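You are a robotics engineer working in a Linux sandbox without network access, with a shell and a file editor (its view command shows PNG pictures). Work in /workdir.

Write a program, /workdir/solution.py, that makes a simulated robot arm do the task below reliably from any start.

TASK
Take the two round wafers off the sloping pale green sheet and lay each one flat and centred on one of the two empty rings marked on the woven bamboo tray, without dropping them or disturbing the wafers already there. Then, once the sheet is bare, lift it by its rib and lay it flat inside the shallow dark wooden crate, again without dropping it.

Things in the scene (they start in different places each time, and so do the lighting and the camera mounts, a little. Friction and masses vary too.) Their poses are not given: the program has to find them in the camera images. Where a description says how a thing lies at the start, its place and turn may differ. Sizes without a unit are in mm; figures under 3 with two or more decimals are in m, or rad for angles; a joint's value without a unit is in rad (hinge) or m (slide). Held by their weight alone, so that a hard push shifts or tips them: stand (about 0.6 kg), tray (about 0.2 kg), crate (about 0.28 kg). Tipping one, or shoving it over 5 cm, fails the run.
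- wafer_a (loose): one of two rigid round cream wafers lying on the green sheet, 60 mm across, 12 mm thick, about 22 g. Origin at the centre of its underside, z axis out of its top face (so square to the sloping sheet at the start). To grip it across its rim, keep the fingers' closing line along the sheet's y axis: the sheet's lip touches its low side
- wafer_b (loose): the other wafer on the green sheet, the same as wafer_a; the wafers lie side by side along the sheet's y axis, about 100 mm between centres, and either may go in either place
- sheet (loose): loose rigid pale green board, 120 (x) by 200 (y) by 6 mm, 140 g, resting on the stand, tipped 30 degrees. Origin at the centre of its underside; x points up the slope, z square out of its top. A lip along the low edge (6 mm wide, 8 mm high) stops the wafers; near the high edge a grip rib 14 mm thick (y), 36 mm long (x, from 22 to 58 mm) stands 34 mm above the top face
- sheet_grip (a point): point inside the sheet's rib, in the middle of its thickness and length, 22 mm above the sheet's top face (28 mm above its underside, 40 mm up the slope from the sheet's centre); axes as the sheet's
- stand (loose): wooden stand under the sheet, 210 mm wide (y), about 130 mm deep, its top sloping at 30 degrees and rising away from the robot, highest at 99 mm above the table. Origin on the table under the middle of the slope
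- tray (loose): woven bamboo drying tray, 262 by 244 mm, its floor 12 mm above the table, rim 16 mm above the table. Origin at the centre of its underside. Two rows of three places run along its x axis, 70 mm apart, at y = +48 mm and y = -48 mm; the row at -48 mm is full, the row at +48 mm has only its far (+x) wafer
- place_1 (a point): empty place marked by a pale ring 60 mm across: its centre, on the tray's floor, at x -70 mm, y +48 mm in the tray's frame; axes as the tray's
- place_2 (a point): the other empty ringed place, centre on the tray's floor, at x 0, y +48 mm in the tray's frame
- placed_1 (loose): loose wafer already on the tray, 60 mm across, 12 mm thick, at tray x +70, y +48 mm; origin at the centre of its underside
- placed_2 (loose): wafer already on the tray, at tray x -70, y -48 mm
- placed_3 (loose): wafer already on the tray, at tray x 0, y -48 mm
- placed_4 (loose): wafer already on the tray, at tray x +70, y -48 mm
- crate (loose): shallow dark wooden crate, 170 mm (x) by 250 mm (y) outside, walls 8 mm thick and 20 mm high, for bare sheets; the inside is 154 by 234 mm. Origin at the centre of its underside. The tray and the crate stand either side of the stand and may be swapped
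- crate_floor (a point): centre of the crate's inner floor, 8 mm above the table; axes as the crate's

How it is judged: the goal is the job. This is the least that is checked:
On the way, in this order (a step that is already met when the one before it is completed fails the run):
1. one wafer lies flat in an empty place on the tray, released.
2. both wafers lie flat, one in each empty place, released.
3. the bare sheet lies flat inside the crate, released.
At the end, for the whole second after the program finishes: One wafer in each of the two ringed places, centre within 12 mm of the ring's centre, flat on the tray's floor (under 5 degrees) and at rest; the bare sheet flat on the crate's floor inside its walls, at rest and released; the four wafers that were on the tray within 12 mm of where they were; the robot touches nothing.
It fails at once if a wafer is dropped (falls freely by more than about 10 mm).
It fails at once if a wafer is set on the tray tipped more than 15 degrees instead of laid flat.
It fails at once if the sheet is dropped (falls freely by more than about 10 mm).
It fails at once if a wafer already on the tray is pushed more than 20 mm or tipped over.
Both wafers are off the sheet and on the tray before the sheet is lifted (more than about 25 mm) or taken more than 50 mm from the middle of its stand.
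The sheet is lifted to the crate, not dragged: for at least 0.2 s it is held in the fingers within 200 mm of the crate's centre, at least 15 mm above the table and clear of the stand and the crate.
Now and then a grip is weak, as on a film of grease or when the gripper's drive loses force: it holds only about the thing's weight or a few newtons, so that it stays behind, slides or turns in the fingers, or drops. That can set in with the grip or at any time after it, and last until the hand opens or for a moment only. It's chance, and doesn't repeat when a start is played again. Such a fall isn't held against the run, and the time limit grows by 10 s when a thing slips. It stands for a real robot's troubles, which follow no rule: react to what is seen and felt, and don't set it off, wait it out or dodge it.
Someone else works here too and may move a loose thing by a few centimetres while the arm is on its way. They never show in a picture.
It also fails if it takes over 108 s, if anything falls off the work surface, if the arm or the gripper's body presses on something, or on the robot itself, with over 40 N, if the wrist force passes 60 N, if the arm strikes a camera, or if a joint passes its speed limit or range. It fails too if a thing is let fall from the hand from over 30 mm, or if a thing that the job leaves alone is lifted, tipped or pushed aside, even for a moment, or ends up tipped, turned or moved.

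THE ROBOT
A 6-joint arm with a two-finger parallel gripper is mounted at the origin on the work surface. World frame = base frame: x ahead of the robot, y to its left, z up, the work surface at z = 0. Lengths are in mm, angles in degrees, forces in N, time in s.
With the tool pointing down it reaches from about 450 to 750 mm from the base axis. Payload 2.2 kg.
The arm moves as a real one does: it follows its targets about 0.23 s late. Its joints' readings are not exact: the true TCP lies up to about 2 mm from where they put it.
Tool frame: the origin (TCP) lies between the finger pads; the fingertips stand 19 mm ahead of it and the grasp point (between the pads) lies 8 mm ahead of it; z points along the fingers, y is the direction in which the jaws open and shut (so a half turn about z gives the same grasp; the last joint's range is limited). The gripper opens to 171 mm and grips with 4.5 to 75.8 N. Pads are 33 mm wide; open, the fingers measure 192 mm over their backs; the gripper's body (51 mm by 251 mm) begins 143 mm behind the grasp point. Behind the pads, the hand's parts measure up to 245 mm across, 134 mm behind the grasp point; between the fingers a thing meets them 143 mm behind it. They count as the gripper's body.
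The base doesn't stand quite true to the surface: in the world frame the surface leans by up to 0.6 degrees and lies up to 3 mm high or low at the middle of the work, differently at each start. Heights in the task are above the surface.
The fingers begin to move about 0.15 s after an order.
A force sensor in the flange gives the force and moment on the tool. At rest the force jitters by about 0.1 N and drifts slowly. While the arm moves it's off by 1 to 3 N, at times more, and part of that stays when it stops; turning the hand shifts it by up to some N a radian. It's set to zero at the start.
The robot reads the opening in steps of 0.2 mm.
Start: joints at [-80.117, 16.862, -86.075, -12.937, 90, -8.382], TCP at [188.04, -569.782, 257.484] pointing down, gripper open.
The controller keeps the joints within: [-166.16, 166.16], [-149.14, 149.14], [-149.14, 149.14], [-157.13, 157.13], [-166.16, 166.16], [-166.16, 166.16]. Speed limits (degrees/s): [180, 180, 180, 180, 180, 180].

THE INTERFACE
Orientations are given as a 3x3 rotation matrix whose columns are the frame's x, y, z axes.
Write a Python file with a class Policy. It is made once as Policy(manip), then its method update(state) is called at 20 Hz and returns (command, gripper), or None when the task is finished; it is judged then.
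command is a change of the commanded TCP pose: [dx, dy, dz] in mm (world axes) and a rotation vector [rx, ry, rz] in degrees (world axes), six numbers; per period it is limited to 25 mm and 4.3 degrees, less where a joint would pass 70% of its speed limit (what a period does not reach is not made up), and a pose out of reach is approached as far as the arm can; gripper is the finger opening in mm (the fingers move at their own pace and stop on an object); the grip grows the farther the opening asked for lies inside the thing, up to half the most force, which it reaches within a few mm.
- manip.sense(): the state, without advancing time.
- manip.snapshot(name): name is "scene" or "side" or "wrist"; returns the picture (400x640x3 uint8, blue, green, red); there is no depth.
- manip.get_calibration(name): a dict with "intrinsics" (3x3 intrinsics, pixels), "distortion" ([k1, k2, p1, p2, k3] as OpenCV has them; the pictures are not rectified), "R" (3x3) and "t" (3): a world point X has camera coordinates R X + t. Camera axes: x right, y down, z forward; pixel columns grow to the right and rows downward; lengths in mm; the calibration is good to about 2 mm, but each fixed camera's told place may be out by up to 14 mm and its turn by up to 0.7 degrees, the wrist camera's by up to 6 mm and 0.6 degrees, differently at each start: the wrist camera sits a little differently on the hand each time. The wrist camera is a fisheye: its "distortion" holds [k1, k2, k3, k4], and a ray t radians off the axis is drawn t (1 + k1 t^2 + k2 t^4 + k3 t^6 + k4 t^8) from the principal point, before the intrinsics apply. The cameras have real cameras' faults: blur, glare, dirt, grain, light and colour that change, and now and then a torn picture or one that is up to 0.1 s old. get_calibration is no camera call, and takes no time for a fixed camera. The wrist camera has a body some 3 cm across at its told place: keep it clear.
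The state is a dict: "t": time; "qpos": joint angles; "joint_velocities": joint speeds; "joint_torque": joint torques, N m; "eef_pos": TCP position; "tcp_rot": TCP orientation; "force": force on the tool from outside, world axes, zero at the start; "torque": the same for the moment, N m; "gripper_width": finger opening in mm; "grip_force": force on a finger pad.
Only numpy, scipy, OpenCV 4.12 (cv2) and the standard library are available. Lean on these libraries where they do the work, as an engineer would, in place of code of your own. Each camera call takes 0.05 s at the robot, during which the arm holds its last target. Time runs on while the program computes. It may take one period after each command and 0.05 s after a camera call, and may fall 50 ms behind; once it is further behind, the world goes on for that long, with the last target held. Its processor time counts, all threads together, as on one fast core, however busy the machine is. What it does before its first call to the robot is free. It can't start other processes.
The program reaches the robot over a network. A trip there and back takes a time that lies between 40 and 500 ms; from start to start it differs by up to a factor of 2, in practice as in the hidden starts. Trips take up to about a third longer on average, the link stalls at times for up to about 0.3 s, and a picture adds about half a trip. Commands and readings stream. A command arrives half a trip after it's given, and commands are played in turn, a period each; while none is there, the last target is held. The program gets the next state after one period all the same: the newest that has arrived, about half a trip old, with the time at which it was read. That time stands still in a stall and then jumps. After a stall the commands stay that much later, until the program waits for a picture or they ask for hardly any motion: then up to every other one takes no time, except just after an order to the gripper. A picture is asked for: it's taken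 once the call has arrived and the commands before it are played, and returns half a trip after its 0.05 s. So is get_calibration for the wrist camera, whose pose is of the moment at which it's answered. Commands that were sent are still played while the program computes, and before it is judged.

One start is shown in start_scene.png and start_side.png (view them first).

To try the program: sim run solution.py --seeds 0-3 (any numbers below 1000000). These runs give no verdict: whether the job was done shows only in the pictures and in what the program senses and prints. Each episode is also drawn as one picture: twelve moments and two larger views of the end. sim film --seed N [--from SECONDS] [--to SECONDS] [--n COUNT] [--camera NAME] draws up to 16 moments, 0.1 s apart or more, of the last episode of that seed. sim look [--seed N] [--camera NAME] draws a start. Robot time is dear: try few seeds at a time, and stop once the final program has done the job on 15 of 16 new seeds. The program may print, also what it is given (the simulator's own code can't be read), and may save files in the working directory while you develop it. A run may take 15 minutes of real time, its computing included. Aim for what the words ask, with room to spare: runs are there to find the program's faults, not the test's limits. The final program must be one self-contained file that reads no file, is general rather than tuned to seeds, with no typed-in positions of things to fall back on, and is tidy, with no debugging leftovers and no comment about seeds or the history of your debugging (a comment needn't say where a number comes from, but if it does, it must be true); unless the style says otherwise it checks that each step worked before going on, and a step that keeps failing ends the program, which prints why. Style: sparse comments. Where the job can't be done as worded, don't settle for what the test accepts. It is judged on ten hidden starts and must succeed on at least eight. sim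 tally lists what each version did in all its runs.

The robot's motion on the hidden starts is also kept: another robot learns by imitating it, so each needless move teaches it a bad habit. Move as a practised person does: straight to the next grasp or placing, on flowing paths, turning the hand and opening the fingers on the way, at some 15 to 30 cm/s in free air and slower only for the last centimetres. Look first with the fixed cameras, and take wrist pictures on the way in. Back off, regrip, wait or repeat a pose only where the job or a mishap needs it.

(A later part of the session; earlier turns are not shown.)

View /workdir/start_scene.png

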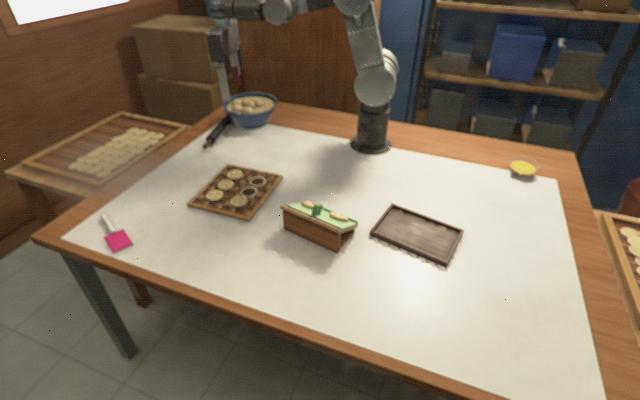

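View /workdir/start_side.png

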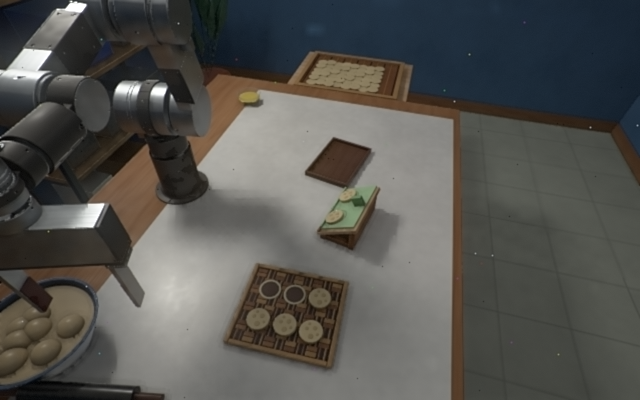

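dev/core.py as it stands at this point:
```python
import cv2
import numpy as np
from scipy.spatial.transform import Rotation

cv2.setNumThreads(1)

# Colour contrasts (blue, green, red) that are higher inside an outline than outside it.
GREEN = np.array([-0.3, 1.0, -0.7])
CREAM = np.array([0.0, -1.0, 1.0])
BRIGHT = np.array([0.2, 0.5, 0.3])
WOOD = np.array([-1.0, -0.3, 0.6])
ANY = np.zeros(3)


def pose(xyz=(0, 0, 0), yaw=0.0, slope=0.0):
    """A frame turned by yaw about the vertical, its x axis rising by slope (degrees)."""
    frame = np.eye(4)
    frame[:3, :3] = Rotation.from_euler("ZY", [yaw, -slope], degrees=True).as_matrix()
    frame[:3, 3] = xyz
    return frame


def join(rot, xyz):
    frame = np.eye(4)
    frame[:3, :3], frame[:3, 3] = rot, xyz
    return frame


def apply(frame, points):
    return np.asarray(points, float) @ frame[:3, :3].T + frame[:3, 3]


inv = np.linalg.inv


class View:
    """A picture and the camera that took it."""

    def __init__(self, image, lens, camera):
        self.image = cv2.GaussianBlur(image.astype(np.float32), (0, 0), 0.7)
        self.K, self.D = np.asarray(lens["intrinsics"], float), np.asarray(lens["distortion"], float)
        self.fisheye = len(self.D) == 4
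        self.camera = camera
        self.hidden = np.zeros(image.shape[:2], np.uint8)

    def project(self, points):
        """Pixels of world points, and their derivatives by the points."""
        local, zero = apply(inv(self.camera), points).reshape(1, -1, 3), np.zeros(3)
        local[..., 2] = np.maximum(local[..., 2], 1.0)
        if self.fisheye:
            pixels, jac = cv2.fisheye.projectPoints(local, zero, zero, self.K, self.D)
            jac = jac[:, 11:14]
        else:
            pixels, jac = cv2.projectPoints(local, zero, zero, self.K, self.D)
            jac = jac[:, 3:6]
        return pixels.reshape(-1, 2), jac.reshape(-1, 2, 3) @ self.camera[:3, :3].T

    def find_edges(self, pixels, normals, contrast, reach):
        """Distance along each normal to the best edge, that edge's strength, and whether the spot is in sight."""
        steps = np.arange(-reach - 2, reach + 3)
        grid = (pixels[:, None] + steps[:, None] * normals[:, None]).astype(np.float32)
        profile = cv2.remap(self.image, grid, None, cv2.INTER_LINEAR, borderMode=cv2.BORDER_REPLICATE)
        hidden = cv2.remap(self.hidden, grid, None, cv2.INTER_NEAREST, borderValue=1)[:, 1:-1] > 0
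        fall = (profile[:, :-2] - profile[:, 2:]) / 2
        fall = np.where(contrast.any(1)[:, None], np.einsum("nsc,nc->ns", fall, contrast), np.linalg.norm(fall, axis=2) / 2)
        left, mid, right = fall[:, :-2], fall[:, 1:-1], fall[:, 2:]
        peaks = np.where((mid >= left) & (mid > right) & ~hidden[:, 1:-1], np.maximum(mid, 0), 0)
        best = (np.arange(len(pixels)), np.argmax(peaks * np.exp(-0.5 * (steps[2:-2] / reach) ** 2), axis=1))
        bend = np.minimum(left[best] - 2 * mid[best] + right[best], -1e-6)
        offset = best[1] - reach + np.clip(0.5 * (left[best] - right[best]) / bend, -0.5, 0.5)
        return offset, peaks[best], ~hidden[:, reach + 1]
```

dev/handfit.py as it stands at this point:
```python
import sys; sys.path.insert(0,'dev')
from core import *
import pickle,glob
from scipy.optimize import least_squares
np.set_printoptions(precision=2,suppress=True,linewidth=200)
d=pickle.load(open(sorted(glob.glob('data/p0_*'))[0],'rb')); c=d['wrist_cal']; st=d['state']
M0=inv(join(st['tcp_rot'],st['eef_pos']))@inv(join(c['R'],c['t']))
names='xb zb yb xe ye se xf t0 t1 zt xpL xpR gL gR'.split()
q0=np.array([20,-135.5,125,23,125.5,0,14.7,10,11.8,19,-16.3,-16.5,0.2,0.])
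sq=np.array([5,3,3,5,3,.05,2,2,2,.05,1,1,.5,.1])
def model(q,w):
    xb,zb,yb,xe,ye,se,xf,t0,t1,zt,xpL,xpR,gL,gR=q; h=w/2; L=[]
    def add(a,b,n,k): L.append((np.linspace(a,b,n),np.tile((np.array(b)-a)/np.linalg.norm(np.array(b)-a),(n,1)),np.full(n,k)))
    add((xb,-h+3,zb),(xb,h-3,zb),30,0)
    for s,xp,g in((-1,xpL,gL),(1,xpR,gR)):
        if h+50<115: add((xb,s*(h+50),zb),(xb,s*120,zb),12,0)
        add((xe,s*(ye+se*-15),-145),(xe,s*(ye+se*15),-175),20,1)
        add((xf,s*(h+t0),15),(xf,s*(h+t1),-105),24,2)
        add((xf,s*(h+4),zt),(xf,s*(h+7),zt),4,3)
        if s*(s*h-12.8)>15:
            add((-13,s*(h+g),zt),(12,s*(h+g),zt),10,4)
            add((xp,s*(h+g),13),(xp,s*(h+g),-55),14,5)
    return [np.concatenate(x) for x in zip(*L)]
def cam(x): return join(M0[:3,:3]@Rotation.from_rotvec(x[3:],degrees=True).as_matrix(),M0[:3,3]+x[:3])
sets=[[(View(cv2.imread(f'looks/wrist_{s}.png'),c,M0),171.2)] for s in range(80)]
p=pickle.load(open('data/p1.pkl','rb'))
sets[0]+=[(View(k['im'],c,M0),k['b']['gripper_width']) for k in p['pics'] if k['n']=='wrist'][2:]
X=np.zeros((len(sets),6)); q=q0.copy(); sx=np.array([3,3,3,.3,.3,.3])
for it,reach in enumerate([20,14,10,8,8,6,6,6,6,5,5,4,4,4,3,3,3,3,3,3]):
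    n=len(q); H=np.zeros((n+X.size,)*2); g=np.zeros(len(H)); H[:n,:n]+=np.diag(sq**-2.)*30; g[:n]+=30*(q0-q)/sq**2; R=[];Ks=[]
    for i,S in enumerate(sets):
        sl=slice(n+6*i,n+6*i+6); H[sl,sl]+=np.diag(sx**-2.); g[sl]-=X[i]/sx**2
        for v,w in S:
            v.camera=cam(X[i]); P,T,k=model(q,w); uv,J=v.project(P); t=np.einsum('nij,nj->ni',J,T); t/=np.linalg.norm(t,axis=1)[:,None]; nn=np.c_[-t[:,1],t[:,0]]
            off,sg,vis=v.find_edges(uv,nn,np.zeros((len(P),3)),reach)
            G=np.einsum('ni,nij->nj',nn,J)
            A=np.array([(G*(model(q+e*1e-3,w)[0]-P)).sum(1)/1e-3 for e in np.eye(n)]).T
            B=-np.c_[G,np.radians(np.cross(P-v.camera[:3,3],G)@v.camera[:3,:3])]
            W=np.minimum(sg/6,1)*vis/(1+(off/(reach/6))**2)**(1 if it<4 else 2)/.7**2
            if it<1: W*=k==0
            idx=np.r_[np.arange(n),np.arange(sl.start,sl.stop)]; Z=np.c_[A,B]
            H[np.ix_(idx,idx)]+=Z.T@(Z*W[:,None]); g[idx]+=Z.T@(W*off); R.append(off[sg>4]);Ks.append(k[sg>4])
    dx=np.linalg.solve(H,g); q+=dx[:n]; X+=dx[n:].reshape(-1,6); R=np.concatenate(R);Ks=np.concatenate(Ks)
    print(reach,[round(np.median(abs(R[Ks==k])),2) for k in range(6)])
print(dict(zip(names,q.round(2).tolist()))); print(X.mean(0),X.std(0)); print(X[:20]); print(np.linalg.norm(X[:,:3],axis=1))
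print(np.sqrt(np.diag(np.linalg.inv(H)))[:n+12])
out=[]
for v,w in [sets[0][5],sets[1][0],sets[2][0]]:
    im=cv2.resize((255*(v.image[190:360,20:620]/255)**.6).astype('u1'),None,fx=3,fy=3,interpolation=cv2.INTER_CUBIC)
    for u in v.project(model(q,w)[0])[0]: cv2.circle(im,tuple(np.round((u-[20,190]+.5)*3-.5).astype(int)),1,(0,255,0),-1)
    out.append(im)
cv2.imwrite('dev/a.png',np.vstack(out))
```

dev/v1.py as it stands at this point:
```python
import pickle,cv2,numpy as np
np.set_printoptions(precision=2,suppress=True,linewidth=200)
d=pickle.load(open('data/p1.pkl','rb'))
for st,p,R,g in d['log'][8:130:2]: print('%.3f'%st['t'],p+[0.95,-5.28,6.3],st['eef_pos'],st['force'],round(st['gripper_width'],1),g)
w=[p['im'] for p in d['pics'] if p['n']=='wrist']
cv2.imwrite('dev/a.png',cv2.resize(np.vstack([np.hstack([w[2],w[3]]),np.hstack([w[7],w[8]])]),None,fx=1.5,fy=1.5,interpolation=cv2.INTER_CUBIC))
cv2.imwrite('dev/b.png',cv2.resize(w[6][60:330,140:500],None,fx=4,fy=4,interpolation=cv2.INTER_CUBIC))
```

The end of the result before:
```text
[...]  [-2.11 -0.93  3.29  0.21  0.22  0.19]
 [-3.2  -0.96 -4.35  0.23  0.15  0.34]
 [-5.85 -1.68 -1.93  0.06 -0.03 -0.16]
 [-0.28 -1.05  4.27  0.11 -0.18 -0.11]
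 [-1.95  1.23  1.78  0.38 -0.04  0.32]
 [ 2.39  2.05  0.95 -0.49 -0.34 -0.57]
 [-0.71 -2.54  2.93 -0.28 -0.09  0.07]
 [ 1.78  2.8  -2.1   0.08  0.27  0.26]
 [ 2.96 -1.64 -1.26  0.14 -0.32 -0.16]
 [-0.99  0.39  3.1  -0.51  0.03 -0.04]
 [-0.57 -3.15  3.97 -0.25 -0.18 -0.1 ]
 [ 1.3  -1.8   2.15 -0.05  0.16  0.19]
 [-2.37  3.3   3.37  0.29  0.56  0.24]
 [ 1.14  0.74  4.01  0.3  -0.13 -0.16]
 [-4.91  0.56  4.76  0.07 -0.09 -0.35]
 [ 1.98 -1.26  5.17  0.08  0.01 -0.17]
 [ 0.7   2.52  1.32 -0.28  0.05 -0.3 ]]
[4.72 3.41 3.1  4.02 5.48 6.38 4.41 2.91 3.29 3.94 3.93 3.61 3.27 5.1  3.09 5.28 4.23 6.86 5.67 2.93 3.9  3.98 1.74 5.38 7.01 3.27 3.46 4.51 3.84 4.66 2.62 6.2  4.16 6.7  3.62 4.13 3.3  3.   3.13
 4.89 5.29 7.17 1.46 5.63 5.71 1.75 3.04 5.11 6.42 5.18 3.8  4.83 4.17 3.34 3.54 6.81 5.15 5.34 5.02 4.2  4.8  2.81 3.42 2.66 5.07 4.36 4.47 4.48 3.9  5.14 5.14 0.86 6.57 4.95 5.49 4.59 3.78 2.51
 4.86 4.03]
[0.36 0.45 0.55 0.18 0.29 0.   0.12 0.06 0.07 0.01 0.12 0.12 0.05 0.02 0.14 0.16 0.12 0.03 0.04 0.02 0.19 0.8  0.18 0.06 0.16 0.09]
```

```bash
cd /workdir; cat > dev/vision.py <<'E'
import cv2
import numpy as np
from numpy.linalg import inv, norm
from scipy.spatial.transform import Rotation

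cv2.setNumThreads(1)

WAFER_RADIUS, WAFER_THICKNESS = 30.0, 12.0
SLOPE, SHEET_HEIGHT, SHEET_THICKNESS = 30.0, 63.0, 6.0
TRAY_FLOOR, CRATE_FLOOR = 12.0, 8.0
PLACES = [(0, 48), (-70, 48)]
TAKEN = [(70, 48), (-70, -48), (0, -48), (70, -48)]
FINGERTIP = 19.0
WORK_CENTRE, WORK_HALF = (570, 0), (330, 600)

# Colour weights (blue, green, red) whose sum is higher inside an outline than outside it.
GREEN = (-0.3, 1.0, -0.7)
CREAM = (0.0, -1.0, 1.0)
BRIGHT = (0.3, 0.5, 0.2)
DARK = (-0.3, -0.5, -0.2)
WOOD = (-1.0, -0.2, 0.6)
ANY = (0.0, 0.0, 0.0)

# How far a fit may stray from its prior: x, y, z in mm, then turns about them in degrees.
ON_TABLE = (30, 30, 4, 0.5, 0.5, 15)
ANYHOW = (30, 30, 30, 20, 20, 15)


# ---------------------------------------------------------------- frames

def join(rot, xyz):
    frame = np.eye(4)
    frame[:3, :3], frame[:3, 3] = rot, xyz
    return frame


def pose(xyz=(0, 0, 0), yaw=0.0, slope=0.0):
    """A frame turned by yaw about the vertical, its x axis rising by slope (degrees)."""
    return join(Rotation.from_euler("ZY", [yaw, -slope], degrees=True).as_matrix(), xyz)


def shift(x=0.0, y=0.0, z=0.0):
    return join(np.eye(3), (x, y, z))


def apply(frame, points):
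    return np.asarray(points, float) @ frame[:3, :3].T + frame[:3, 3]


def yaw_of(frame):
    return np.degrees(np.arctan2(-frame[0, 1], frame[1, 1]))


def turn(start, end):
    """World rotation vector, in degrees, from one frame to another."""
    return Rotation.from_matrix(end[:3, :3] @ start[:3, :3].T).as_rotvec(degrees=True)


def moved(frame, step):
    """The frame shifted by step[:3] and turned about its origin by step[3:], in world axes."""
    return join(Rotation.from_rotvec(step[3:], degrees=True).as_matrix() @ frame[:3, :3], frame[:3, 3] + step[:3])


def distance(a, b):
    return norm(a[:3, 3] - b[:3, 3])


def lean(a, b=np.eye(4)):
    return np.degrees(np.arccos(np.clip(a[:3, 2] @ b[:3, 2], -1, 1)))


# ---------------------------------------------------------------- pictures

class View:
    """A white-balanced picture, the camera that took it and a mask of what the hand hides."""

    def __init__(self, image, lens, camera, tool, opening):
        self.K, self.D = np.asarray(lens["intrinsics"], float), np.asarray(lens["distortion"], float)
        self.camera, self.tool, self.opening = camera, tool, opening
        self.image = cv2.GaussianBlur(image.astype(np.float32), (0, 0), 0.7)
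        self.hidden = np.zeros(image.shape[:2], np.uint8)
        self.hide_hand()
        table, seen = self.plan(shift(*WORK_CENTRE), WORK_HALF, 30)
        table = table[seen]
        if len(table):
            self.image *= 1 / np.maximum(np.median(table[table[:, 0] >= np.median(table[:, 0])], axis=0), 1)

    def project(self, points):
        """Pixels of world points, and their derivatives by the points."""
        local, zero = apply(inv(self.camera), points).reshape(1, -1, 3), np.zeros(3)
        local[..., 2] = np.maximum(local[..., 2], 1.0)
        if len(self.D) == 4:
            pixels, jac = cv2.fisheye.projectPoints(local, zero, zero, self.K, self.D)
            jac = jac[:, 11:14]
        else:
            pixels, jac = cv2.projectPoints(local, zero, zero, self.K, self.D)
            jac = jac[:, 3:6]
        return np.clip(pixels.reshape(-1, 2), -3000, 3000), (jac @ self.camera[:3, :3].T).reshape(-1, 2, 3)

    def hide(self, frame, points):
        hull = cv2.convexHull(np.round(self.project(apply(frame, points))[0]).astype(np.int32))
        cv2.fillConvexPoly(self.hidden, hull, 1)
        cv2.polylines(self.hidden, [hull], True, 1, 3)

    def hide_hand(self):
        self.hidden[:] = 0
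        half = self.opening / 2
        for side in (-1, 1):
            self.hide(self.tool, box((-16.5, 15.5), (side * half, side * (half + 12)), (-135, FINGERTIP)))
            self.hide(self.tool, box((-16, 16), (side * half, side * (half + 42)), (-135, -122)))
        for y in range(-126, 126, 28):
            self.hide(self.tool, box((-23, 23), (y, y + 28), (-215, -136)))

    def plan(self, frame, half, step):
        """The picture resampled on a frame's xy plane (columns along x), and where it is in sight."""
        nx, ny = (np.array(half) // step).astype(int)
        x, y = np.meshgrid(np.arange(-nx, nx + 1) * step, np.arange(-ny, ny + 1) * step)
        grid = self.project(apply(frame, np.dstack([x, y, 0 * x]).reshape(-1, 3)))[0]
        grid = grid.reshape(*x.shape, 2).astype(np.float32)
        seen = cv2.remap(self.hidden, grid, None, cv2.INTER_NEAREST, borderValue=1) == 0
        return cv2.remap(self.image, grid, None, cv2.INTER_LINEAR), seen

    def find_edges(self, pixels, normals, contrast, reach):
        """Distance along each normal to the likeliest edge, its strength, and whether the spot is in sight."""
        steps = np.arange(-reach - 2, reach + 3)
        grid = (pixels[:, None] + steps[:, None] * normals[:, None]).astype(np.float32)
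        along = (normals[:, None, ::-1] * (1.2, -1.2)).astype(np.float32)
        profile = sum(cv2.remap(self.image, grid + k * along, None, cv2.INTER_LINEAR) for k in (-1, 0, 1)) / 3
        seen = cv2.remap(self.hidden, grid, None, cv2.INTER_NEAREST, borderValue=1)[:, 2:-2] == 0
        fall = (profile[:, :-2] - profile[:, 2:]) / 2
        fall = np.where(contrast.any(1)[:, None], np.einsum("nsc,nc->ns", fall, contrast), norm(fall, axis=2) / 2)
        left, mid, right = fall[:, :-2], fall[:, 1:-1], fall[:, 2:]
        peaks = np.where((mid >= left) & (mid > right) & seen, np.maximum(mid, 0), 0)
        best = np.arange(len(pixels)), np.argmax(peaks * np.exp(-0.5 * (steps[2:-2] / reach) ** 2), axis=1)
        bend = np.minimum(left[best] - 2 * mid[best] + right[best], -1e-9)
        offset = best[1] - reach + np.clip(0.5 * (left[best] - right[best]) / bend, -0.5, 0.5)
        return offset, peaks[best], seen[:, reach]


# ---------------------------------------------------------------- outlines
# An outline has a row per sample: point, tangent (anticlockwise as seen) and colour weights.
# A model gives a thing's outline, in its own frame, for an eye at a given point.

def box(xs, ys, zs):
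    return [(x, y, z) for x in xs for y in ys for z in zs]


def line(start, end, count, contrast):
    return np.hstack([np.linspace(start, end, count), np.tile([*np.subtract(end, start), *contrast], (count, 1))])


def circle(x, y, z, radius, contrast, count=32):
    angle = np.arange(count) * 2 * np.pi / count
    cos, sin, one = np.cos(angle), np.sin(angle), np.ones(count)
    return np.c_[x + radius * cos, y + radius * sin, z * one, -sin, cos, 0 * one, np.outer(one, contrast)]


def slab(eye, half_x, half_y, tops, contrast):
    """Silhouette of a box; tops are the heights of its +x, +y, -x and -y sides."""
    corners = np.array([(1, -1), (1, 1), (-1, 1), (-1, -1), (1, -1)]) * (half_x, half_y)
    sides = []
    for start, end, top in zip(corners, corners[1:], tops):
        middle, inset = (start + end) / 2, (end - start) * 0.04
        z = 0 if (eye[:2] - middle) @ middle > 0 else top
        sides.append(line((*(start + inset), z), (*(end - inset), z), int(norm(end - start) / 6), contrast))
    return np.vstack(sides)


def sheet_model(eye):
    return slab(eye, 60, 100, (6, 6, 14, 6), GREEN)


def crate_model(eye):
    return slab(eye, 85, 125, (20,) * 4, WOOD)


def tray_model(eye):
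    parts = [slab(eye, 131, 122, (16,) * 4, WOOD)]
    parts += [circle(x, y, TRAY_FLOOR + WAFER_THICKNESS, WAFER_RADIUS, BRIGHT, 16) for x, y in TAKEN]
    parts += [circle(x, y, TRAY_FLOOR, WAFER_RADIUS, BRIGHT, 20) for x, y in PLACES]
    return np.vstack(parts)


def wafer_on_sheet_model(eye):
    rim = circle(0, 0, WAFER_THICKNESS, WAFER_RADIUS, CREAM, 48)
    rim[rim[:, :2] @ eye[:2] > WAFER_RADIUS ** 2, 2] = 0
    return rim


def wafer_model(eye):
    """The rim of the top face, and the lower rim where it shows."""
    top, bottom = (circle(0, 0, z, WAFER_RADIUS, ANY, 48) for z in (WAFER_THICKNESS, 0))
    return np.vstack([top, bottom[bottom[:, :2] @ eye[:2] > 0.15 * WAFER_RADIUS * abs(eye[2])]])


def hand_outline(opening):
    """Edges of the gripper in the tool frame, as measured in wrist pictures."""
    half = opening / 2
    parts = [line((20.3, half - 3, -136.35), (20.3, 3 - half, -136.35), 30, ANY)]
    for side, pad in ((-1, half + 0.4), (1, half)):
        if half < 60:
            parts.append(line((20.3, side * (half + 50), -136.35), (20.3, side * 120, -136.35), 12, ANY))
        parts += [line((23.2, side * 125.7, -145), (23.2, side * 125.7, -175), 20, ANY),
                  line((14.8, side * (half + 9.9), 15), (14.8, side * (half + 12), -105), 24, ANY),
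                  line((14.8, side * (half + 4), FINGERTIP), (14.8, side * (half + 7), FINGERTIP), 4, ANY),
                  line((-13, side * pad, FINGERTIP), (12, side * pad, FINGERTIP), 10, ANY),
                  line((-16.3, side * pad, 13), (-16.3, side * pad, -55), 14, ANY)]
    return np.vstack(parts)


# ---------------------------------------------------------------- fitting

def fit(sights, prior, sigma, reaches=(6, 4, 3, 2, 2), start=None, axes=np.eye(3)):
    """Move a frame until its outlines lie on the edges in each (view, model) pair.

    Returns the frame and the share of the outline in sight that has an edge under it.
    """
    frame = prior if start is None else start
    basis = np.kron(np.eye(2), axes)
    stiffness = basis @ np.diag(np.array(sigma, float) ** -2) @ basis.T
    for reach in reaches:
        rows = []
        for view, model in sights:
            outline = model(apply(inv(frame), view.camera[:3, 3]))
            points = apply(frame, outline[:, :3])
            pixels, jac = view.project(points)
            tangents = np.einsum("nij,nj->ni", jac, outline[:, 3:6] @ frame[:3, :3].T)
            normals = tangents[:, ::-1] * (-1, 1) / (norm(tangents, axis=1, keepdims=True) + 1e-9)
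            offset, strength, seen = view.find_edges(pixels, normals, outline[:, 6:], reach)
            pull = np.einsum("ni,nij->nj", normals, jac)
            rows.append(np.c_[pull, np.radians(np.cross(points - frame[:3, 3], pull)), offset, strength][seen])
        rows = np.vstack(rows)
        if len(rows) < 10:
            return frame, 0.0
        jac, offset, strength = rows[:, :6], rows[:, 6], rows[:, 7]
        typical = max(np.percentile(strength, 60), 0.015)
        trust = np.minimum(strength / typical, 1) ** 2
        back = np.r_[prior[:3, 3] - frame[:3, 3], turn(frame, prior)]
        step = np.zeros(6)
        for scale in (reach, reach / 2, reach / 3, reach / 4):
            weight = trust / (1 + ((offset - jac @ step) / scale) ** 2) ** 2
            step = np.linalg.solve(jac.T * weight @ jac + stiffness, jac.T * weight @ offset + stiffness @ back)
        frame = moved(frame, np.clip(step, -30, 30))
    return frame, float(np.mean((abs(offset - jac @ step) < 1.0) & (strength > 0.35 * typical)))
E
cat > dev/vision2.py <<'E'


def fit_mount(views, told):
    """Where the wrist camera really sits on the hand, from the gripper's edges in its pictures."""
    sights = []
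    for view in views:
        bare = copy.copy(view)
        bare.camera, bare.hidden = np.eye(4), np.zeros_like(view.hidden)
        outline = hand_outline(view.opening)
        outline[:, :3], outline[:, 3:6] = apply(inv(told), outline[:, :3]), outline[:, 3:6] @ told[:3, :3]
        sights.append((bare, lambda eye, outline=outline: outline))
    sigma = (3, 3, 3, 0.3, 0.3, 0.3)
    fits = [fit(sights, np.eye(4), sigma, (14, 8, 5, 3, 2), shift(x, 0, z)) for x, z in ((-2, -2), (2, -2), (-2, 2), (2, 2))]
    error, support = max(fits, key=lambda result: result[1])
    return told @ inv(error), support


def search_flat(view, size, discs, centre, half, yaws, step):
    """Best place and turn near a centre frame for a dark rectangle that carries pale discs."""
    margin = int(norm(size) / 2 / step) + 3
    image, seen = view.plan(centre @ shift(z=16), np.add(half, margin * step), step)
    pale = cv2.GaussianBlur(image @ np.float32((1.0, 0.2, -0.3)), (0, 0), 0.8)
    gy, gx = np.gradient(pale)
    gain = cv2.erode(seen.astype(np.uint8), np.ones((3, 3))) / (np.hypot(gx, gy) + 0.05)
    evidence = -(np.gradient(gx * gain, axis=1) + np.gradient(gy * gain, axis=0)).astype(np.float32)
    x, y = np.meshgrid(*[np.arange(-margin, margin + 1) * step] * 2)
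    inside = np.minimum(size[0] / 2 - abs(x), size[1] / 2 - abs(y))
    for disc in discs:
        inside = np.minimum(inside, np.hypot(x - disc[0], y - disc[1]) - WAFER_RADIUS)
    template = -np.clip(0.5 + inside / (2 * step), 0, 1).astype(np.float32)
    results = []
    for yaw in yaws:
        turned = cv2.warpAffine(template, cv2.getRotationMatrix2D((margin, margin), -yaw, 1), template.shape)
        scores = cv2.matchTemplate(evidence, turned, cv2.TM_CCORR)
        _, score, _, spot = cv2.minMaxLoc(scores)
        results.append((score, yaw, (spot - (np.array(scores.shape[::-1]) - 1) / 2) * step))
    _, yaw, spot = max(results, key=lambda result: result[0])
    return centre @ pose((*spot, 0), yaw)


def find_tray(view, centre, half=(80, 80), yaws=range(-20, 21, 5), step=5):
    start = search_flat(view, (262, 244), TAKEN, centre, half, yaws, step)
    return fit([(view, tray_model)], start, ON_TABLE)


def find_crate(view, centre, half=(80, 80), yaws=range(-20, 21, 5), step=5):
    start = search_flat(view, (170, 250), [], centre, half, yaws, step)
    return fit([(view, crate_model)], start, ON_TABLE)


def green_patch(view, plane, half, step):
    """Points, in a plane's frame, of the largest green patch seen on it (fingers may split it)."""
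    image, seen = view.plan(plane, half, step)
    blue, green, red = cv2.split(cv2.GaussianBlur(image, (0, 0), 0.8))
    greenness = (green - np.maximum(blue, red)) / (green + 0.3) * seen
    level = cv2.blur(greenness, (5, 5)).max()
    if level < 0.025:
        return None
    mask = cv2.morphologyEx((greenness > 0.4 * level).astype(np.uint8), cv2.MORPH_OPEN, np.ones((2, 2)))
    count, labels = cv2.connectedComponents(cv2.dilate(mask, np.ones((int(60 / step),) * 2)))
    if count < 2:
        return None
    spots = np.argwhere((labels == np.bincount(labels[mask > 0]).argmax()) & (mask > 0))
    return ((spots - (np.array(mask.shape) - 1) / 2)[:, ::-1] * step).astype(np.float32)


def find_sheet(view, guess, sigma=ON_TABLE):
    """The sheet near a guess whose height and slope are about right."""
    frame = guess
    for _ in range(3):
        patch = green_patch(view, frame @ shift(z=SHEET_THICKNESS), (170, 200), 4)
        if patch is None:
            return guess, 0.0
        corners = cv2.boxPoints(cv2.minAreaRect(patch))
        long_side = max(corners[1] - corners[0], corners[2] - corners[1], key=norm)
        across = frame[:3, :2] @ (long_side * np.sign(long_side[1]))
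        eye, middle = view.camera[:3, 3], apply(frame, (*corners.mean(0), 0))
        middle = eye + (middle - eye) * (guess[2, 3] - eye[2]) / (middle[2] - eye[2])
        frame = moved(frame, [*(middle - frame[:3, 3]), 0, 0, np.degrees(np.arctan2(-across[0], across[1])) - yaw_of(frame)])
    return fit([(view, sheet_model)], frame, sigma, (10, 6, 4, 3, 2, 2))


def find_wafers(view, plane, half, step=3):
    """Frames of wafer-like discs lying on a plane, with their scores, best first."""
    image, seen = view.plan(plane @ shift(z=WAFER_THICKNESS), np.add(half, 42), step)
    blue, green, red = cv2.split(cv2.GaussianBlur(image, (0, 0), 0.7))
    yellow = (np.minimum(red, green) - blue) / (green + 0.1)
    cream = np.clip(yellow / 0.08 - 0.3, 0, 1) * np.clip(1.3 - np.abs(red - green - 0.05) / (green + 0.1) / 0.2, 0, 1) * np.minimum(green, 1)
    radius = np.hypot(*np.meshgrid(*[np.arange(-(42 // step), 42 // step + 1) * step] * 2))
    means = []
    for zone in (radius < WAFER_RADIUS - 2, (radius > WAFER_RADIUS + 3) & (radius < 42)):
        total, count = (cv2.matchTemplate(np.float32(layer), np.float32(zone), cv2.TM_CCORR) for layer in (cream * seen, seen))
        means.append(total / np.maximum(count, 0.6 * zone.sum()))
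    scores, found = means[0] - means[1], []
    while True:
        _, score, _, spot = cv2.minMaxLoc(scores)
        if score < 0.15:
            return found
        found.append((plane @ shift(*(spot - (np.array(scores.shape[::-1]) - 1) / 2) * step), score))
        cv2.circle(scores, spot, int(45 / step), 0, -1)
E
cat > dev/util.py <<'E'
import copy,pickle,glob,time,sys
import numpy as np, cv2
np.set_printoptions(precision=2,suppress=True,linewidth=200)
def overlay(S,view,items,scale=2,crop=None):
    im=(255*np.clip(view.image*0.85,0,1)**.8).astype('u1'); im[view.hidden>0]=im[view.hidden>0]*[1,.8,.8]
    im=cv2.resize(im,None,fx=scale,fy=scale,interpolation=cv2.INTER_CUBIC)
    for model,F in items:
        o=model(S.apply(S.inv(F),view.camera[:3,3]))
        for u in view.project(S.apply(F,o[:,:3]))[0]: cv2.circle(im,tuple(np.round((u+.5)*scale-.5).astype(int)),1,(0,0,255),-1)
    if crop: im=im[int(crop[1]*scale):int(crop[3]*scale),int(crop[0]*scale):int(crop[2]*scale)]
    return im
def grid(ims,n):
    ims=ims+[0*ims[0]]*(-len(ims)%n); return np.vstack([np.hstack(ims[i:i+n]) for i in range(0,len(ims),n)])
def desc(S,F): return f"{F[:3,3]} yaw {S.yaw_of(F):.1f} lean {S.lean(F):.1f}"
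E
cat > dev/t1.py <<'E'
import sys; sys.path.insert(0,'dev')
from util import *
import types
S=types.ModuleType('S'); exec('import copy\n'+open('dev/vision.py').read()+open('dev/vision2.py').read(),S.__dict__)
globals().update({k:v for k,v in S.__dict__.items() if not k.startswith('__')})
d=pickle.load(open(sorted(glob.glob('data/p0_*'))[0],'rb')); c=d['wrist_cal']; st=d['state']
T0=join(st['tcp_rot'],st['eef_pos']); M0=inv(T0)@inv(join(c['R'],c['t']))
if __name__=='__main__':
  p=pickle.load(open('data/p1.pkl','rb'))['pics']
  def mk(k,M):
    T=join(k['b']['tcp_rot'],k['b']['eef_pos'])
    return View(k['im'],c,T@M,T,k['b']['gripper_width']) if k['n']=='wrist' else View(k['im'],k['c'],inv(join(k['c']['R'],k['c']['t'])),T,k['b']['gripper_width'])
  W=[k for k in p if k['n']=='wrist']
  for k in W:
    v=mk(k,M0); t=time.time(); M,s=fit_mount([v],M0); print(M[:3,3]-M0[:3,3],turn(M0,M),s,apply(M@inv(M0),(0,0,60))-[0,0,60],time.time()-t)
  M,s=fit_mount([mk(W[0],M0),mk(W[6],M0)],M0)
  ims=[]
  for k in p[:2]:
    t=time.time(); v=mk(k,M); C=shift(*WORK_CENTRE); t1=time.time()
    g=green_patch(v,C@shift(z=70),WORK_HALF,8).mean(0); sh,s=find_sheet(v,C@pose((*g,SHEET_HEIGHT),0,30)); print(k['n'],'sheet',desc(S,sh),s);t2=time.time()
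    v.hide(sh,box((-70,70),(-105,105),(0,10))+[(-90,-105,-30),(-90,105,-30),(30,105,-100),(30,-105,-100)])
    tr,s=find_tray(v,C,(200,450),range(-60,61,6),6); print('tray',desc(S,tr),s);t3=time.time()
    v.hide(tr,box((-135,135),(-126,126),(0,16)))
    cr,s=find_crate(v,C,(200,450),range(-90,90,6),6); print('crate',desc(S,cr),s,np.diff([t,t1,t2,t3,time.time()])*1000)
    ims.append(overlay(S,v,[(sheet_model,sh),(tray_model,tr),(crate_model,cr)],2,(100,100,540,360)))
  for k in W[2:]:
    v=mk(k,M); it=[]
    for n,f,g,m in(('sheet',find_sheet,sh,sheet_model),('tray',find_tray,tr,tray_model),('crate',find_crate,cr,crate_model)):
        t=time.time(); F,s=f(v,g); print('  ',n,desc(S,F),round(s,2),round(time.time()-t,3)); it.append((m,F))
    F=it[0][1]
    for w,sc in find_wafers(v,F@shift(z=6),(45,85)):
        w,s=fit([(v,wafer_on_sheet_model)],w,(10,10,3,.1,.1,.1),axes=w[:3,:3]); print('     w',apply(inv(F),w[:3,3]),round(sc,2),round(s,2)); it.append((wafer_on_sheet_model,w))
    print('     tray wafers',[(apply(inv(it[1][1]),w[:3,3])[:2],round(sc,2)) for w,sc in find_wafers(v,it[1][1]@shift(z=12),(130,130))])
    ims.append(overlay(S,v,it,2,(100,100,540,360)))
  cv2.imwrite('dev/a.png',grid([ims[i] for i in (0,1,2,6,7,8)],2))
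E
python3 dev/t1.py
```

View /workdir/dev/a.png

```text
[ 1.7  -1.91  2.65] [-0.29  0.1   0.39] 0.8045977011494253 [ 2.29 -1.08  2.86] 0.03554224967956543
[ 1.74 -1.95  2.6 ] [-0.28  0.1   0.38] 0.8103448275862069 [ 2.31 -1.11  2.81] 0.03768181800842285
[ 1.62 -2.83  2.68] [-0.37  0.14  0.27] 0.7474747474747475 [ 2.36 -1.44  2.96] 0.040772199630737305
[ 1.69 -2.9   2.58] [-0.41  0.11  0.27] 0.8181818181818182 [ 2.26 -1.31  2.82] 0.03828024864196777
[ 1.66 -2.89  2.55] [-0.41  0.12  0.26] 0.8080808080808081 [ 2.31 -1.29  2.81] 0.03867959976196289
[ 1.65 -2.89  2.56] [-0.41  0.13  0.26] 0.8080808080808081 [ 2.32 -1.29  2.82] 0.04069709777832031
[ 1.65 -3.01  2.56] [-0.41  0.13  0.24] 0.7929292929292929 [ 2.33 -1.34  2.83] 0.04119300842285156
[ 1.68 -2.9   2.95] [-0.34  0.01  0.27] 0.8434343434343434 [ 1.76 -1.62  3.03] 0.04197406768798828
[ 1.69 -2.92  3.05] [-0.33 -0.02  0.27] 0.7525252525252525 [ 1.64 -1.68  3.09] 0.041077375411987305
scene sheet [581.32  -6.59  63.14] yaw -12.4 lean 30.0 0.7924528301886793
tray [ 495.31 -336.87   -0.63] yaw 6.0 lean 1.4 0.8518518518518519
crate [551.97 311.65   5.17] yaw -14.0 lean 0.1 0.9130434782608695 [ 9.07 35.91 83.38 39.52]
side sheet [603.69   3.1   62.88] yaw -11.9 lean 30.0 0.7641509433962265
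tray [ 511.3  -329.24   -7.4 ] yaw 6.4 lean 0.8 0.7074074074074074
crate [566.59 314.67   0.61] yaw -14.1 lean 0.2 1.0 [ 8.79 35.18 47.26 36.96]
   sheet [610.29   0.17  60.31] yaw -12.7 lean 30.2 0.89 0.023
   tray [ 516.35 -334.07   -1.93] yaw 6.4 lean 0.7 0.65 0.07
   crate [575.19 308.2   -5.12] yaw -14.4 lean 0.4 1.0 0.051
     w [-24.23  47.48   4.79] 0.72 0.77
     w [-24.85 -58.33   5.33] 0.72 0.73
     tray wafers [(array([ 72., -48.]), 0.62), (array([  0., -45.]), 0.59), (array([72., 48.]), 0.59), (array([-66.,  48.]), 0.19), (array([-111.,  -93.]), 0.15)]
   sheet [612.09  -0.59  63.35] yaw -13.0 lean 30.1 1.0 0.024
   tray [ 516.22 -332.86   -8.49] yaw 5.7 lean 0.6 0.72 0.063
   crate [588.47 308.91   0.21] yaw -14.8 lean 0.1 0.84 0.052
     w [-25.53 -56.71   5.15] 0.61 0.86
     w [-35.3   49.45   6.26] 0.6 0.43
     w [ 43.07 -74.97   5.85] 0.17 0.32
     tray wafers [(array([72., 51.]), 0.56), (array([ 72., -48.]), 0.45), (array([-72., -48.]), 0.42), (array([  0., -45.]), 0.42), (array([-42.,  48.]), 0.15)]
   sheet [611.3   -3.07  64.03] yaw -12.9 lean 30.1 0.99 0.024
   tray [ 516.19 -335.99   -8.35] yaw 6.0 lean 0.6 0.73 0.063
   crate [586.15 305.96   0.93] yaw -14.2 lean 0.2 0.88 0.051
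     w [-35.32  50.04   6.23] 0.63 0.4
     w [-25.08 -56.96   5.53] 0.61 0.84
     w [ 42.43 -74.4    5.84] 0.19 0.3
     tray wafers [(array([72., 51.]), 0.55), (array([-72., -45.]), 0.45), (array([ 72., -48.]), 0.45), (array([ -0., -48.]), 0.43), (array([-45.,  48.]), 0.16)]
   sheet [611.36  -3.33  64.36] yaw -12.8 lean 30.1 1.0 0.023
   tray [ 516.45 -336.43   -8.16] yaw 6.1 lean 0.7 0.74 0.063
   crate [585.66 305.96   1.02] yaw -14.1 lean 0.2 0.9 0.052
     w [-35.43  50.12   6.23] 0.63 0.36
     w [-25.06 -56.87   5.63] 0.61 0.84
     w [ 42.34 -74.65   5.86] 0.2 0.3
     tray wafers [(array([72., 51.]), 0.55), (array([ 72., -48.]), 0.44), (array([-72., -45.]), 0.44), (array([ -0., -45.]), 0.43), (array([-45.,  51.]), 0.16)]
   sheet [611.67  -2.21  63.28] yaw -12.9 lean 30.0 0.99 0.025
   tray [ 516.53 -336.03   -7.84] yaw 6.0 lean 0.6 0.68 0.063
   crate [584.56 296.54   6.93] yaw -14.8 lean 0.5 0.81 0.053
     w [-25.79 -57.86   4.75] 0.61 0.9
     w [-34.76  34.05   5.93] 0.45 0.31
     tray wafers [(array([72., 51.]), 0.54), (array([ 72., -48.]), 0.44), (array([  0., -48.]), 0.42)]
   sheet [609.36  -3.45  63.58] yaw -12.8 lean 30.3 0.99 0.027
   tray [ 513.92 -340.21   -8.4 ] yaw 6.1 lean 0.5 0.73 0.065
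   crate [576.2  308.55   1.65] yaw -14.4 lean 0.1 0.94 0.06
     w [-25.7   48.46   5.43] 0.7 0.84
     w [-25.48 -58.75   4.81] 0.57 0.77
     tray wafers [(array([72., 51.]), 0.4), (array([  0., -48.]), 0.33), (array([ 72., -48.]), 0.33), (array([-45.,  57.]), 0.19)]
   sheet [606.9   -5.2   64.43] yaw -12.7 lean 30.2 0.86 0.037
   tray [ 514.34 -332.11   -0.54] yaw 6.2 lean 0.6 0.71 0.082
   crate [584.64 307.36   1.71] yaw -14.5 lean 0.0 0.79 0.059
     w [-27.2   45.63   3.37] 0.73 0.85
     w [-23.31 -58.31   5.43] 0.51 0.65
     tray wafers [(array([ 72., -51.]), 0.31), (array([-72., -45.]), 0.26), (array([72., 45.]), 0.26), (array([  0., -48.]), 0.25)]
```

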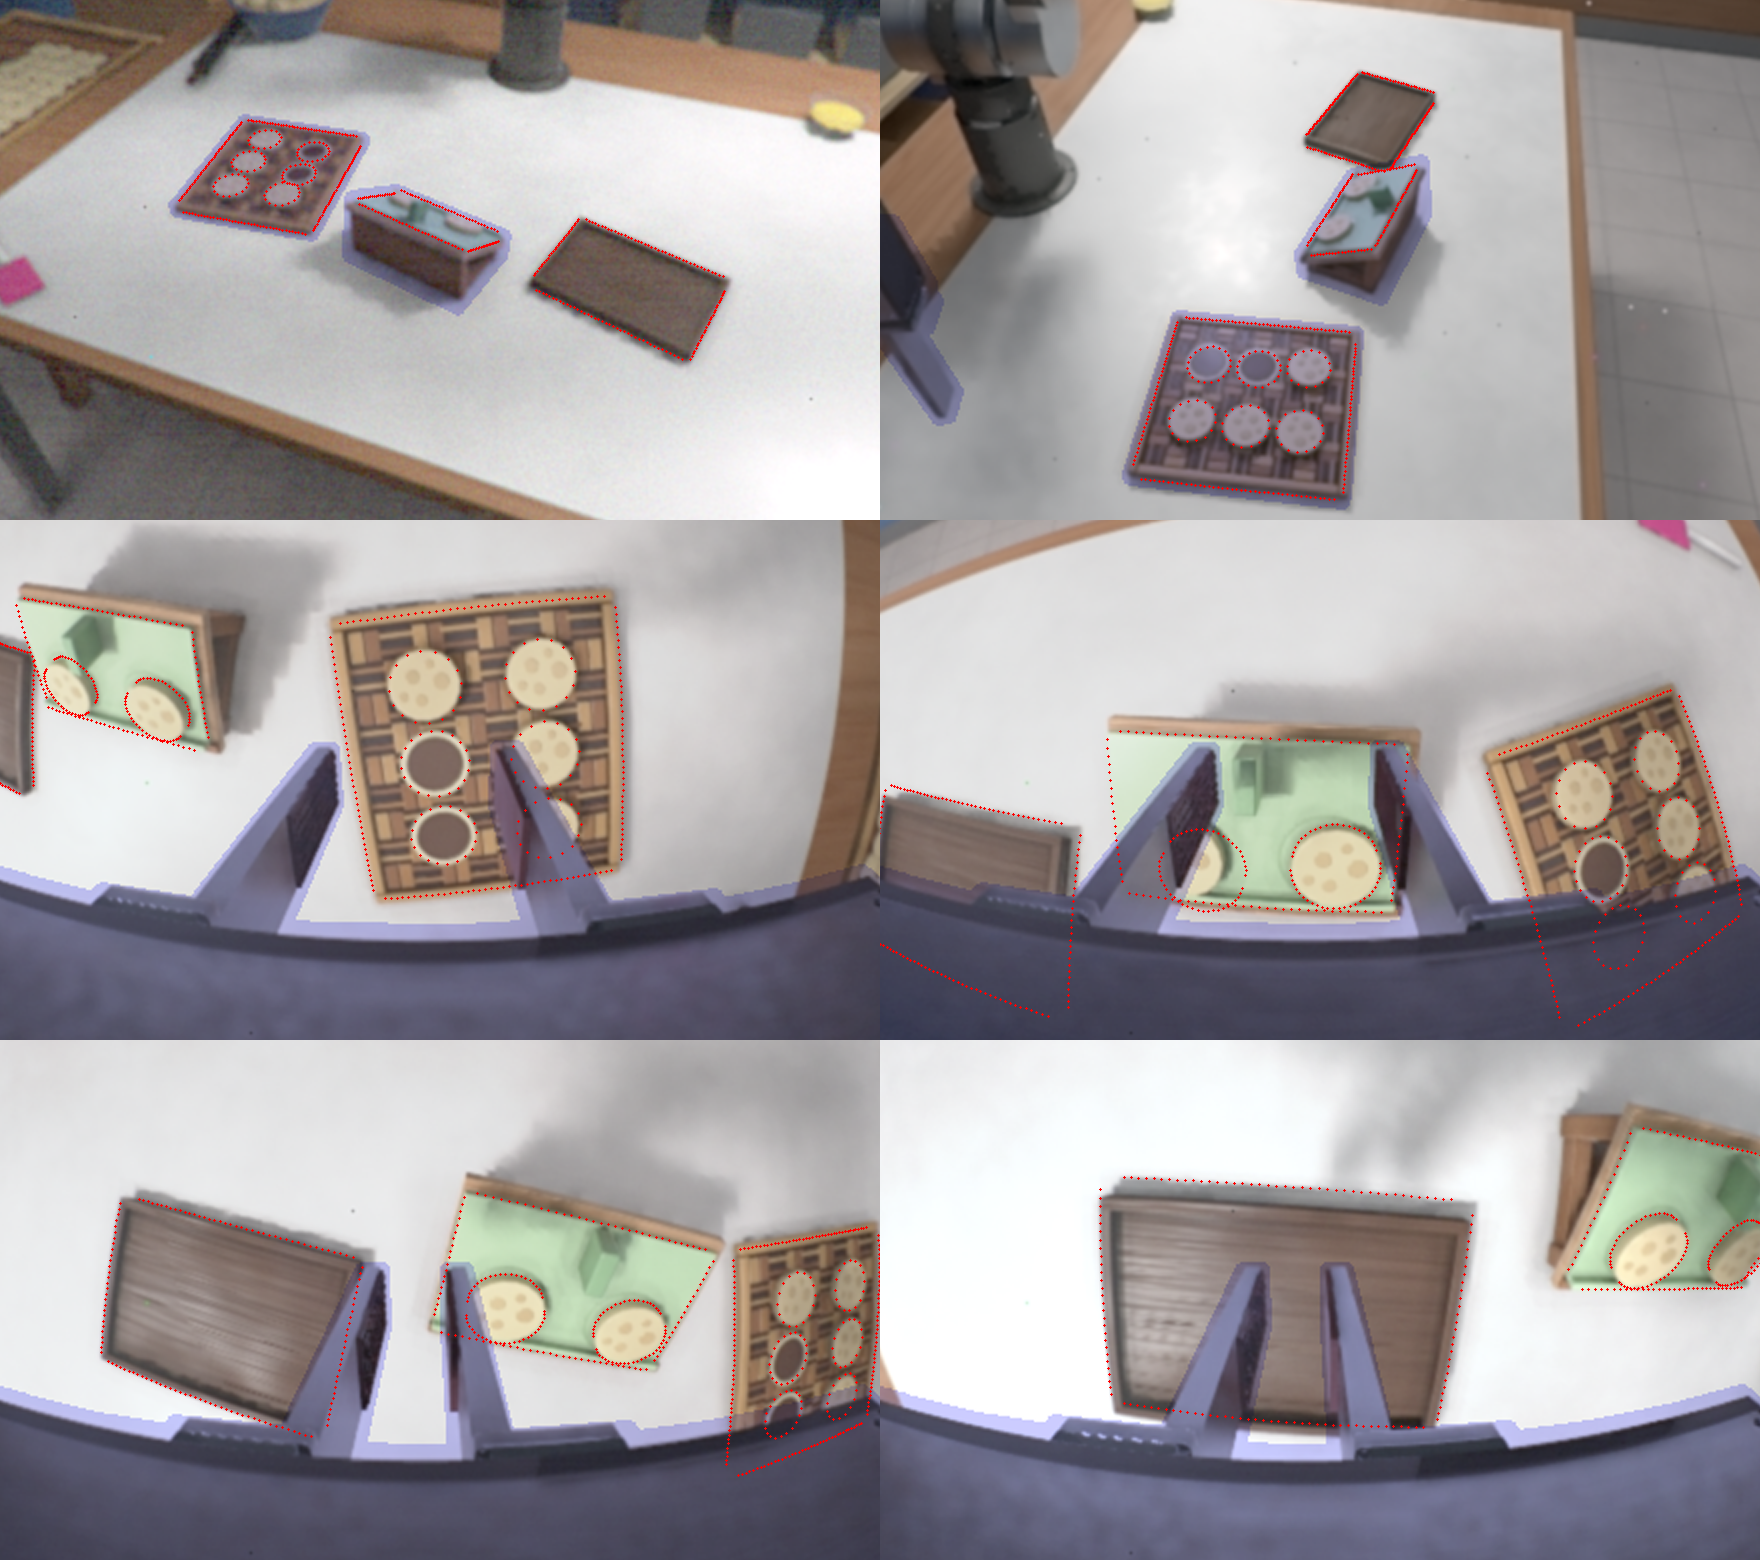

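```bash
cd /workdir; sed -i 's/^WOOD = .*/WOOD = (-1.2, -0.4, 1.3)/' dev/vision.py; cat > dev/t2.py <<'E'
exec(open('dev/t1.py').read().split("if __name__")[0])
p=pickle.load(open('data/p1.pkl','rb'))['pics']
def mk(k,M):
    T=join(k['b']['tcp_rot'],k['b']['eef_pos']); return View(k['im'],c,T@M,T,k['b']['gripper_width'])
W=[k for k in p if k['n']=='wrist']
M,s=fit_mount([mk(W[0],M0),mk(W[6],M0)],M0)
ims=[]
for k in (W[2],W[6]):
    v=mk(k,M); F,s=find_tray(v,pose((516,-334,-2),6))
    F,s=fit([(v,lambda e:np.vstack([circle(x,y,24,29.5,BRIGHT) for x,y in TAKEN]+[circle(x,y,12,30,BRIGHT) for x,y in PLACES]))],F,ON_TABLE); print(desc(S,F),s)
    im=v.plan(F@shift(z=12),(150,150),1/3)[0]; im=(255*np.clip(im*.9,0,1)).astype('u1')
    for x,y in PLACES: cv2.circle(im,(450+3*x,450+3*y),90,(0,0,255),1)
    cv2.rectangle(im,(450-393,450-366),(450+393,450+366),(0,0,255),1)
    ims.append(im)
    def res(o):
        P=apply(F,o[:,:3]); uv,J=v.project(P); t=np.einsum('nij,nj->ni',J,o[:,3:6]@F[:3,:3].T); n=t[:,::-1]*(-1,1)/norm(t,axis=1,keepdims=True)
        off,sg,seen=v.find_edges(uv,n,o[:,6:],3); return np.where(seen,off,np.nan)
    for x,y in TAKEN: print('w',res(circle(x,y,24,30,BRIGHT,16)))
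    for x,y in PLACES: print('ro',res(circle(x,y,12,30,BRIGHT,16)));print('ri',res(circle(x,y,12,26,DARK,16)))
    print(res(slab(apply(inv(F),v.camera[:3,3]),131,122,(16,)*4,WOOD))[::4])
cv2.imwrite('dev/a.png',grid(ims,2))
E
python3 dev/t2.py
```

View /workdir/dev/a.png

```text
[ 517.52 -333.49    0.8 ] yaw 6.2 lean 0.3 0.9308176100628931
w [-0.15  0.26  0.46  0.69  0.15 -0.17 -0.47 -0.86 -1.17 -1.   -1.03 -1.01 -0.76 -0.73 -0.16 -0.11]
w [  nan   nan   nan   nan   nan   nan   nan   nan   nan   nan   nan -1.34 -1.77 -1.7  -1.59 -1.23]
w [ 0.03  0.08  1.09   nan   nan   nan   nan   nan -2.5  -1.09 -0.99 -1.17 -0.97 -0.86 -0.61 -0.15]
w [-0.52 -0.85 -0.67 -0.35 -0.48 -0.69 -0.49 -0.66 -0.19 -0.11 -0.    0.16  0.1  -0.13 -0.08 -0.51]
ro [-0.34 -0.09 -0.28 -0.11 -0.06  0.06  0.15  0.23  0.12  0.19  0.23  0.2   0.11 -0.03 -0.27 -0.21]
ri [-1.17 -1.21 -1.17 -1.23 -1.12 -1.01 -0.94 -0.86 -0.93 -0.79 -0.78 -0.82 -0.84 -0.9  -1.03 -1.09]
ro [-0.03 -0.23  0.06  0.03  0.02  0.07  0.2   0.13  0.18  0.26  0.33  0.22  0.22  0.12  0.13  0.18]
ri [-1.03 -1.11 -1.17 -1.27 -1.21 -1.08 -1.08 -1.05 -0.92 -0.86 -0.82 -0.79 -0.83 -0.84 -0.87 -0.94]
[ 3.07  3.46  3.4  -2.5  -2.5   3.26  3.28 -3.5   3.29 -3.5  -0.84 -0.61 -0.65 -0.74 -0.68 -0.8  -0.81 -0.82 -0.86 -0.88 -0.9   1.55  1.54  1.57  1.61  1.57  1.59   nan   nan   nan  1.56 -0.53 -0.5
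 -0.52 -0.6  -0.6  -0.52 -0.59 -0.43 -0.6  -0.6  -0.75]
[ 516.8  -331.46   -1.86] yaw 5.7 lean 0.3 0.9147286821705426
w [-0.17 -0.    1.01  1.06  2.52  2.13  0.84 -0.1  -0.49 -0.64 -0.72 -0.49 -0.59 -0.7  -0.21 -0.15]
w [-0.76 -0.19   nan   nan   nan   nan   nan   nan   nan   nan   nan   nan   nan -2.5  -1.17 -1.22]
w [-0.18  0.15 -0.    0.11 -0.04 -0.18 -0.31 -0.63 -0.29 -0.55 -0.69 -0.31 -0.23 -0.28 -0.35 -0.17]
w [-0.46 -0.56 -0.63 -0.68 -0.38 -0.67  0.13  0.02 -0.28  0.03  0.32  0.44  0.3   0.36  0.18 -0.03]
ro [-0.82 -0.47 -0.6  -0.29 -0.34   nan   nan   nan   nan  0.88  1.03  0.93  0.79  0.42 -0.08 -0.31]
ri [-1.59 -1.63 -1.64 -1.46 -1.32   nan   nan   nan -0.35 -0.3  -0.21 -0.36 -0.34 -0.6  -0.88 -1.18]
ro [nan nan nan nan nan nan nan nan nan nan nan nan nan nan nan nan]
ri [nan nan nan nan nan nan nan nan nan nan nan nan nan nan nan nan]
[ 2.93  2.95  2.87  2.85  2.81  2.86  2.73  2.86  2.74  2.88 -0.95 -0.87 -0.8  -0.89 -0.88 -1.03   nan   nan   nan   nan   nan   nan   nan   nan   nan   nan   nan   nan   nan   nan   nan   nan   nan
 -0.1  -0.16 -0.04 -0.05 -0.17 -0.12 -0.22 -0.2  -0.35]
```

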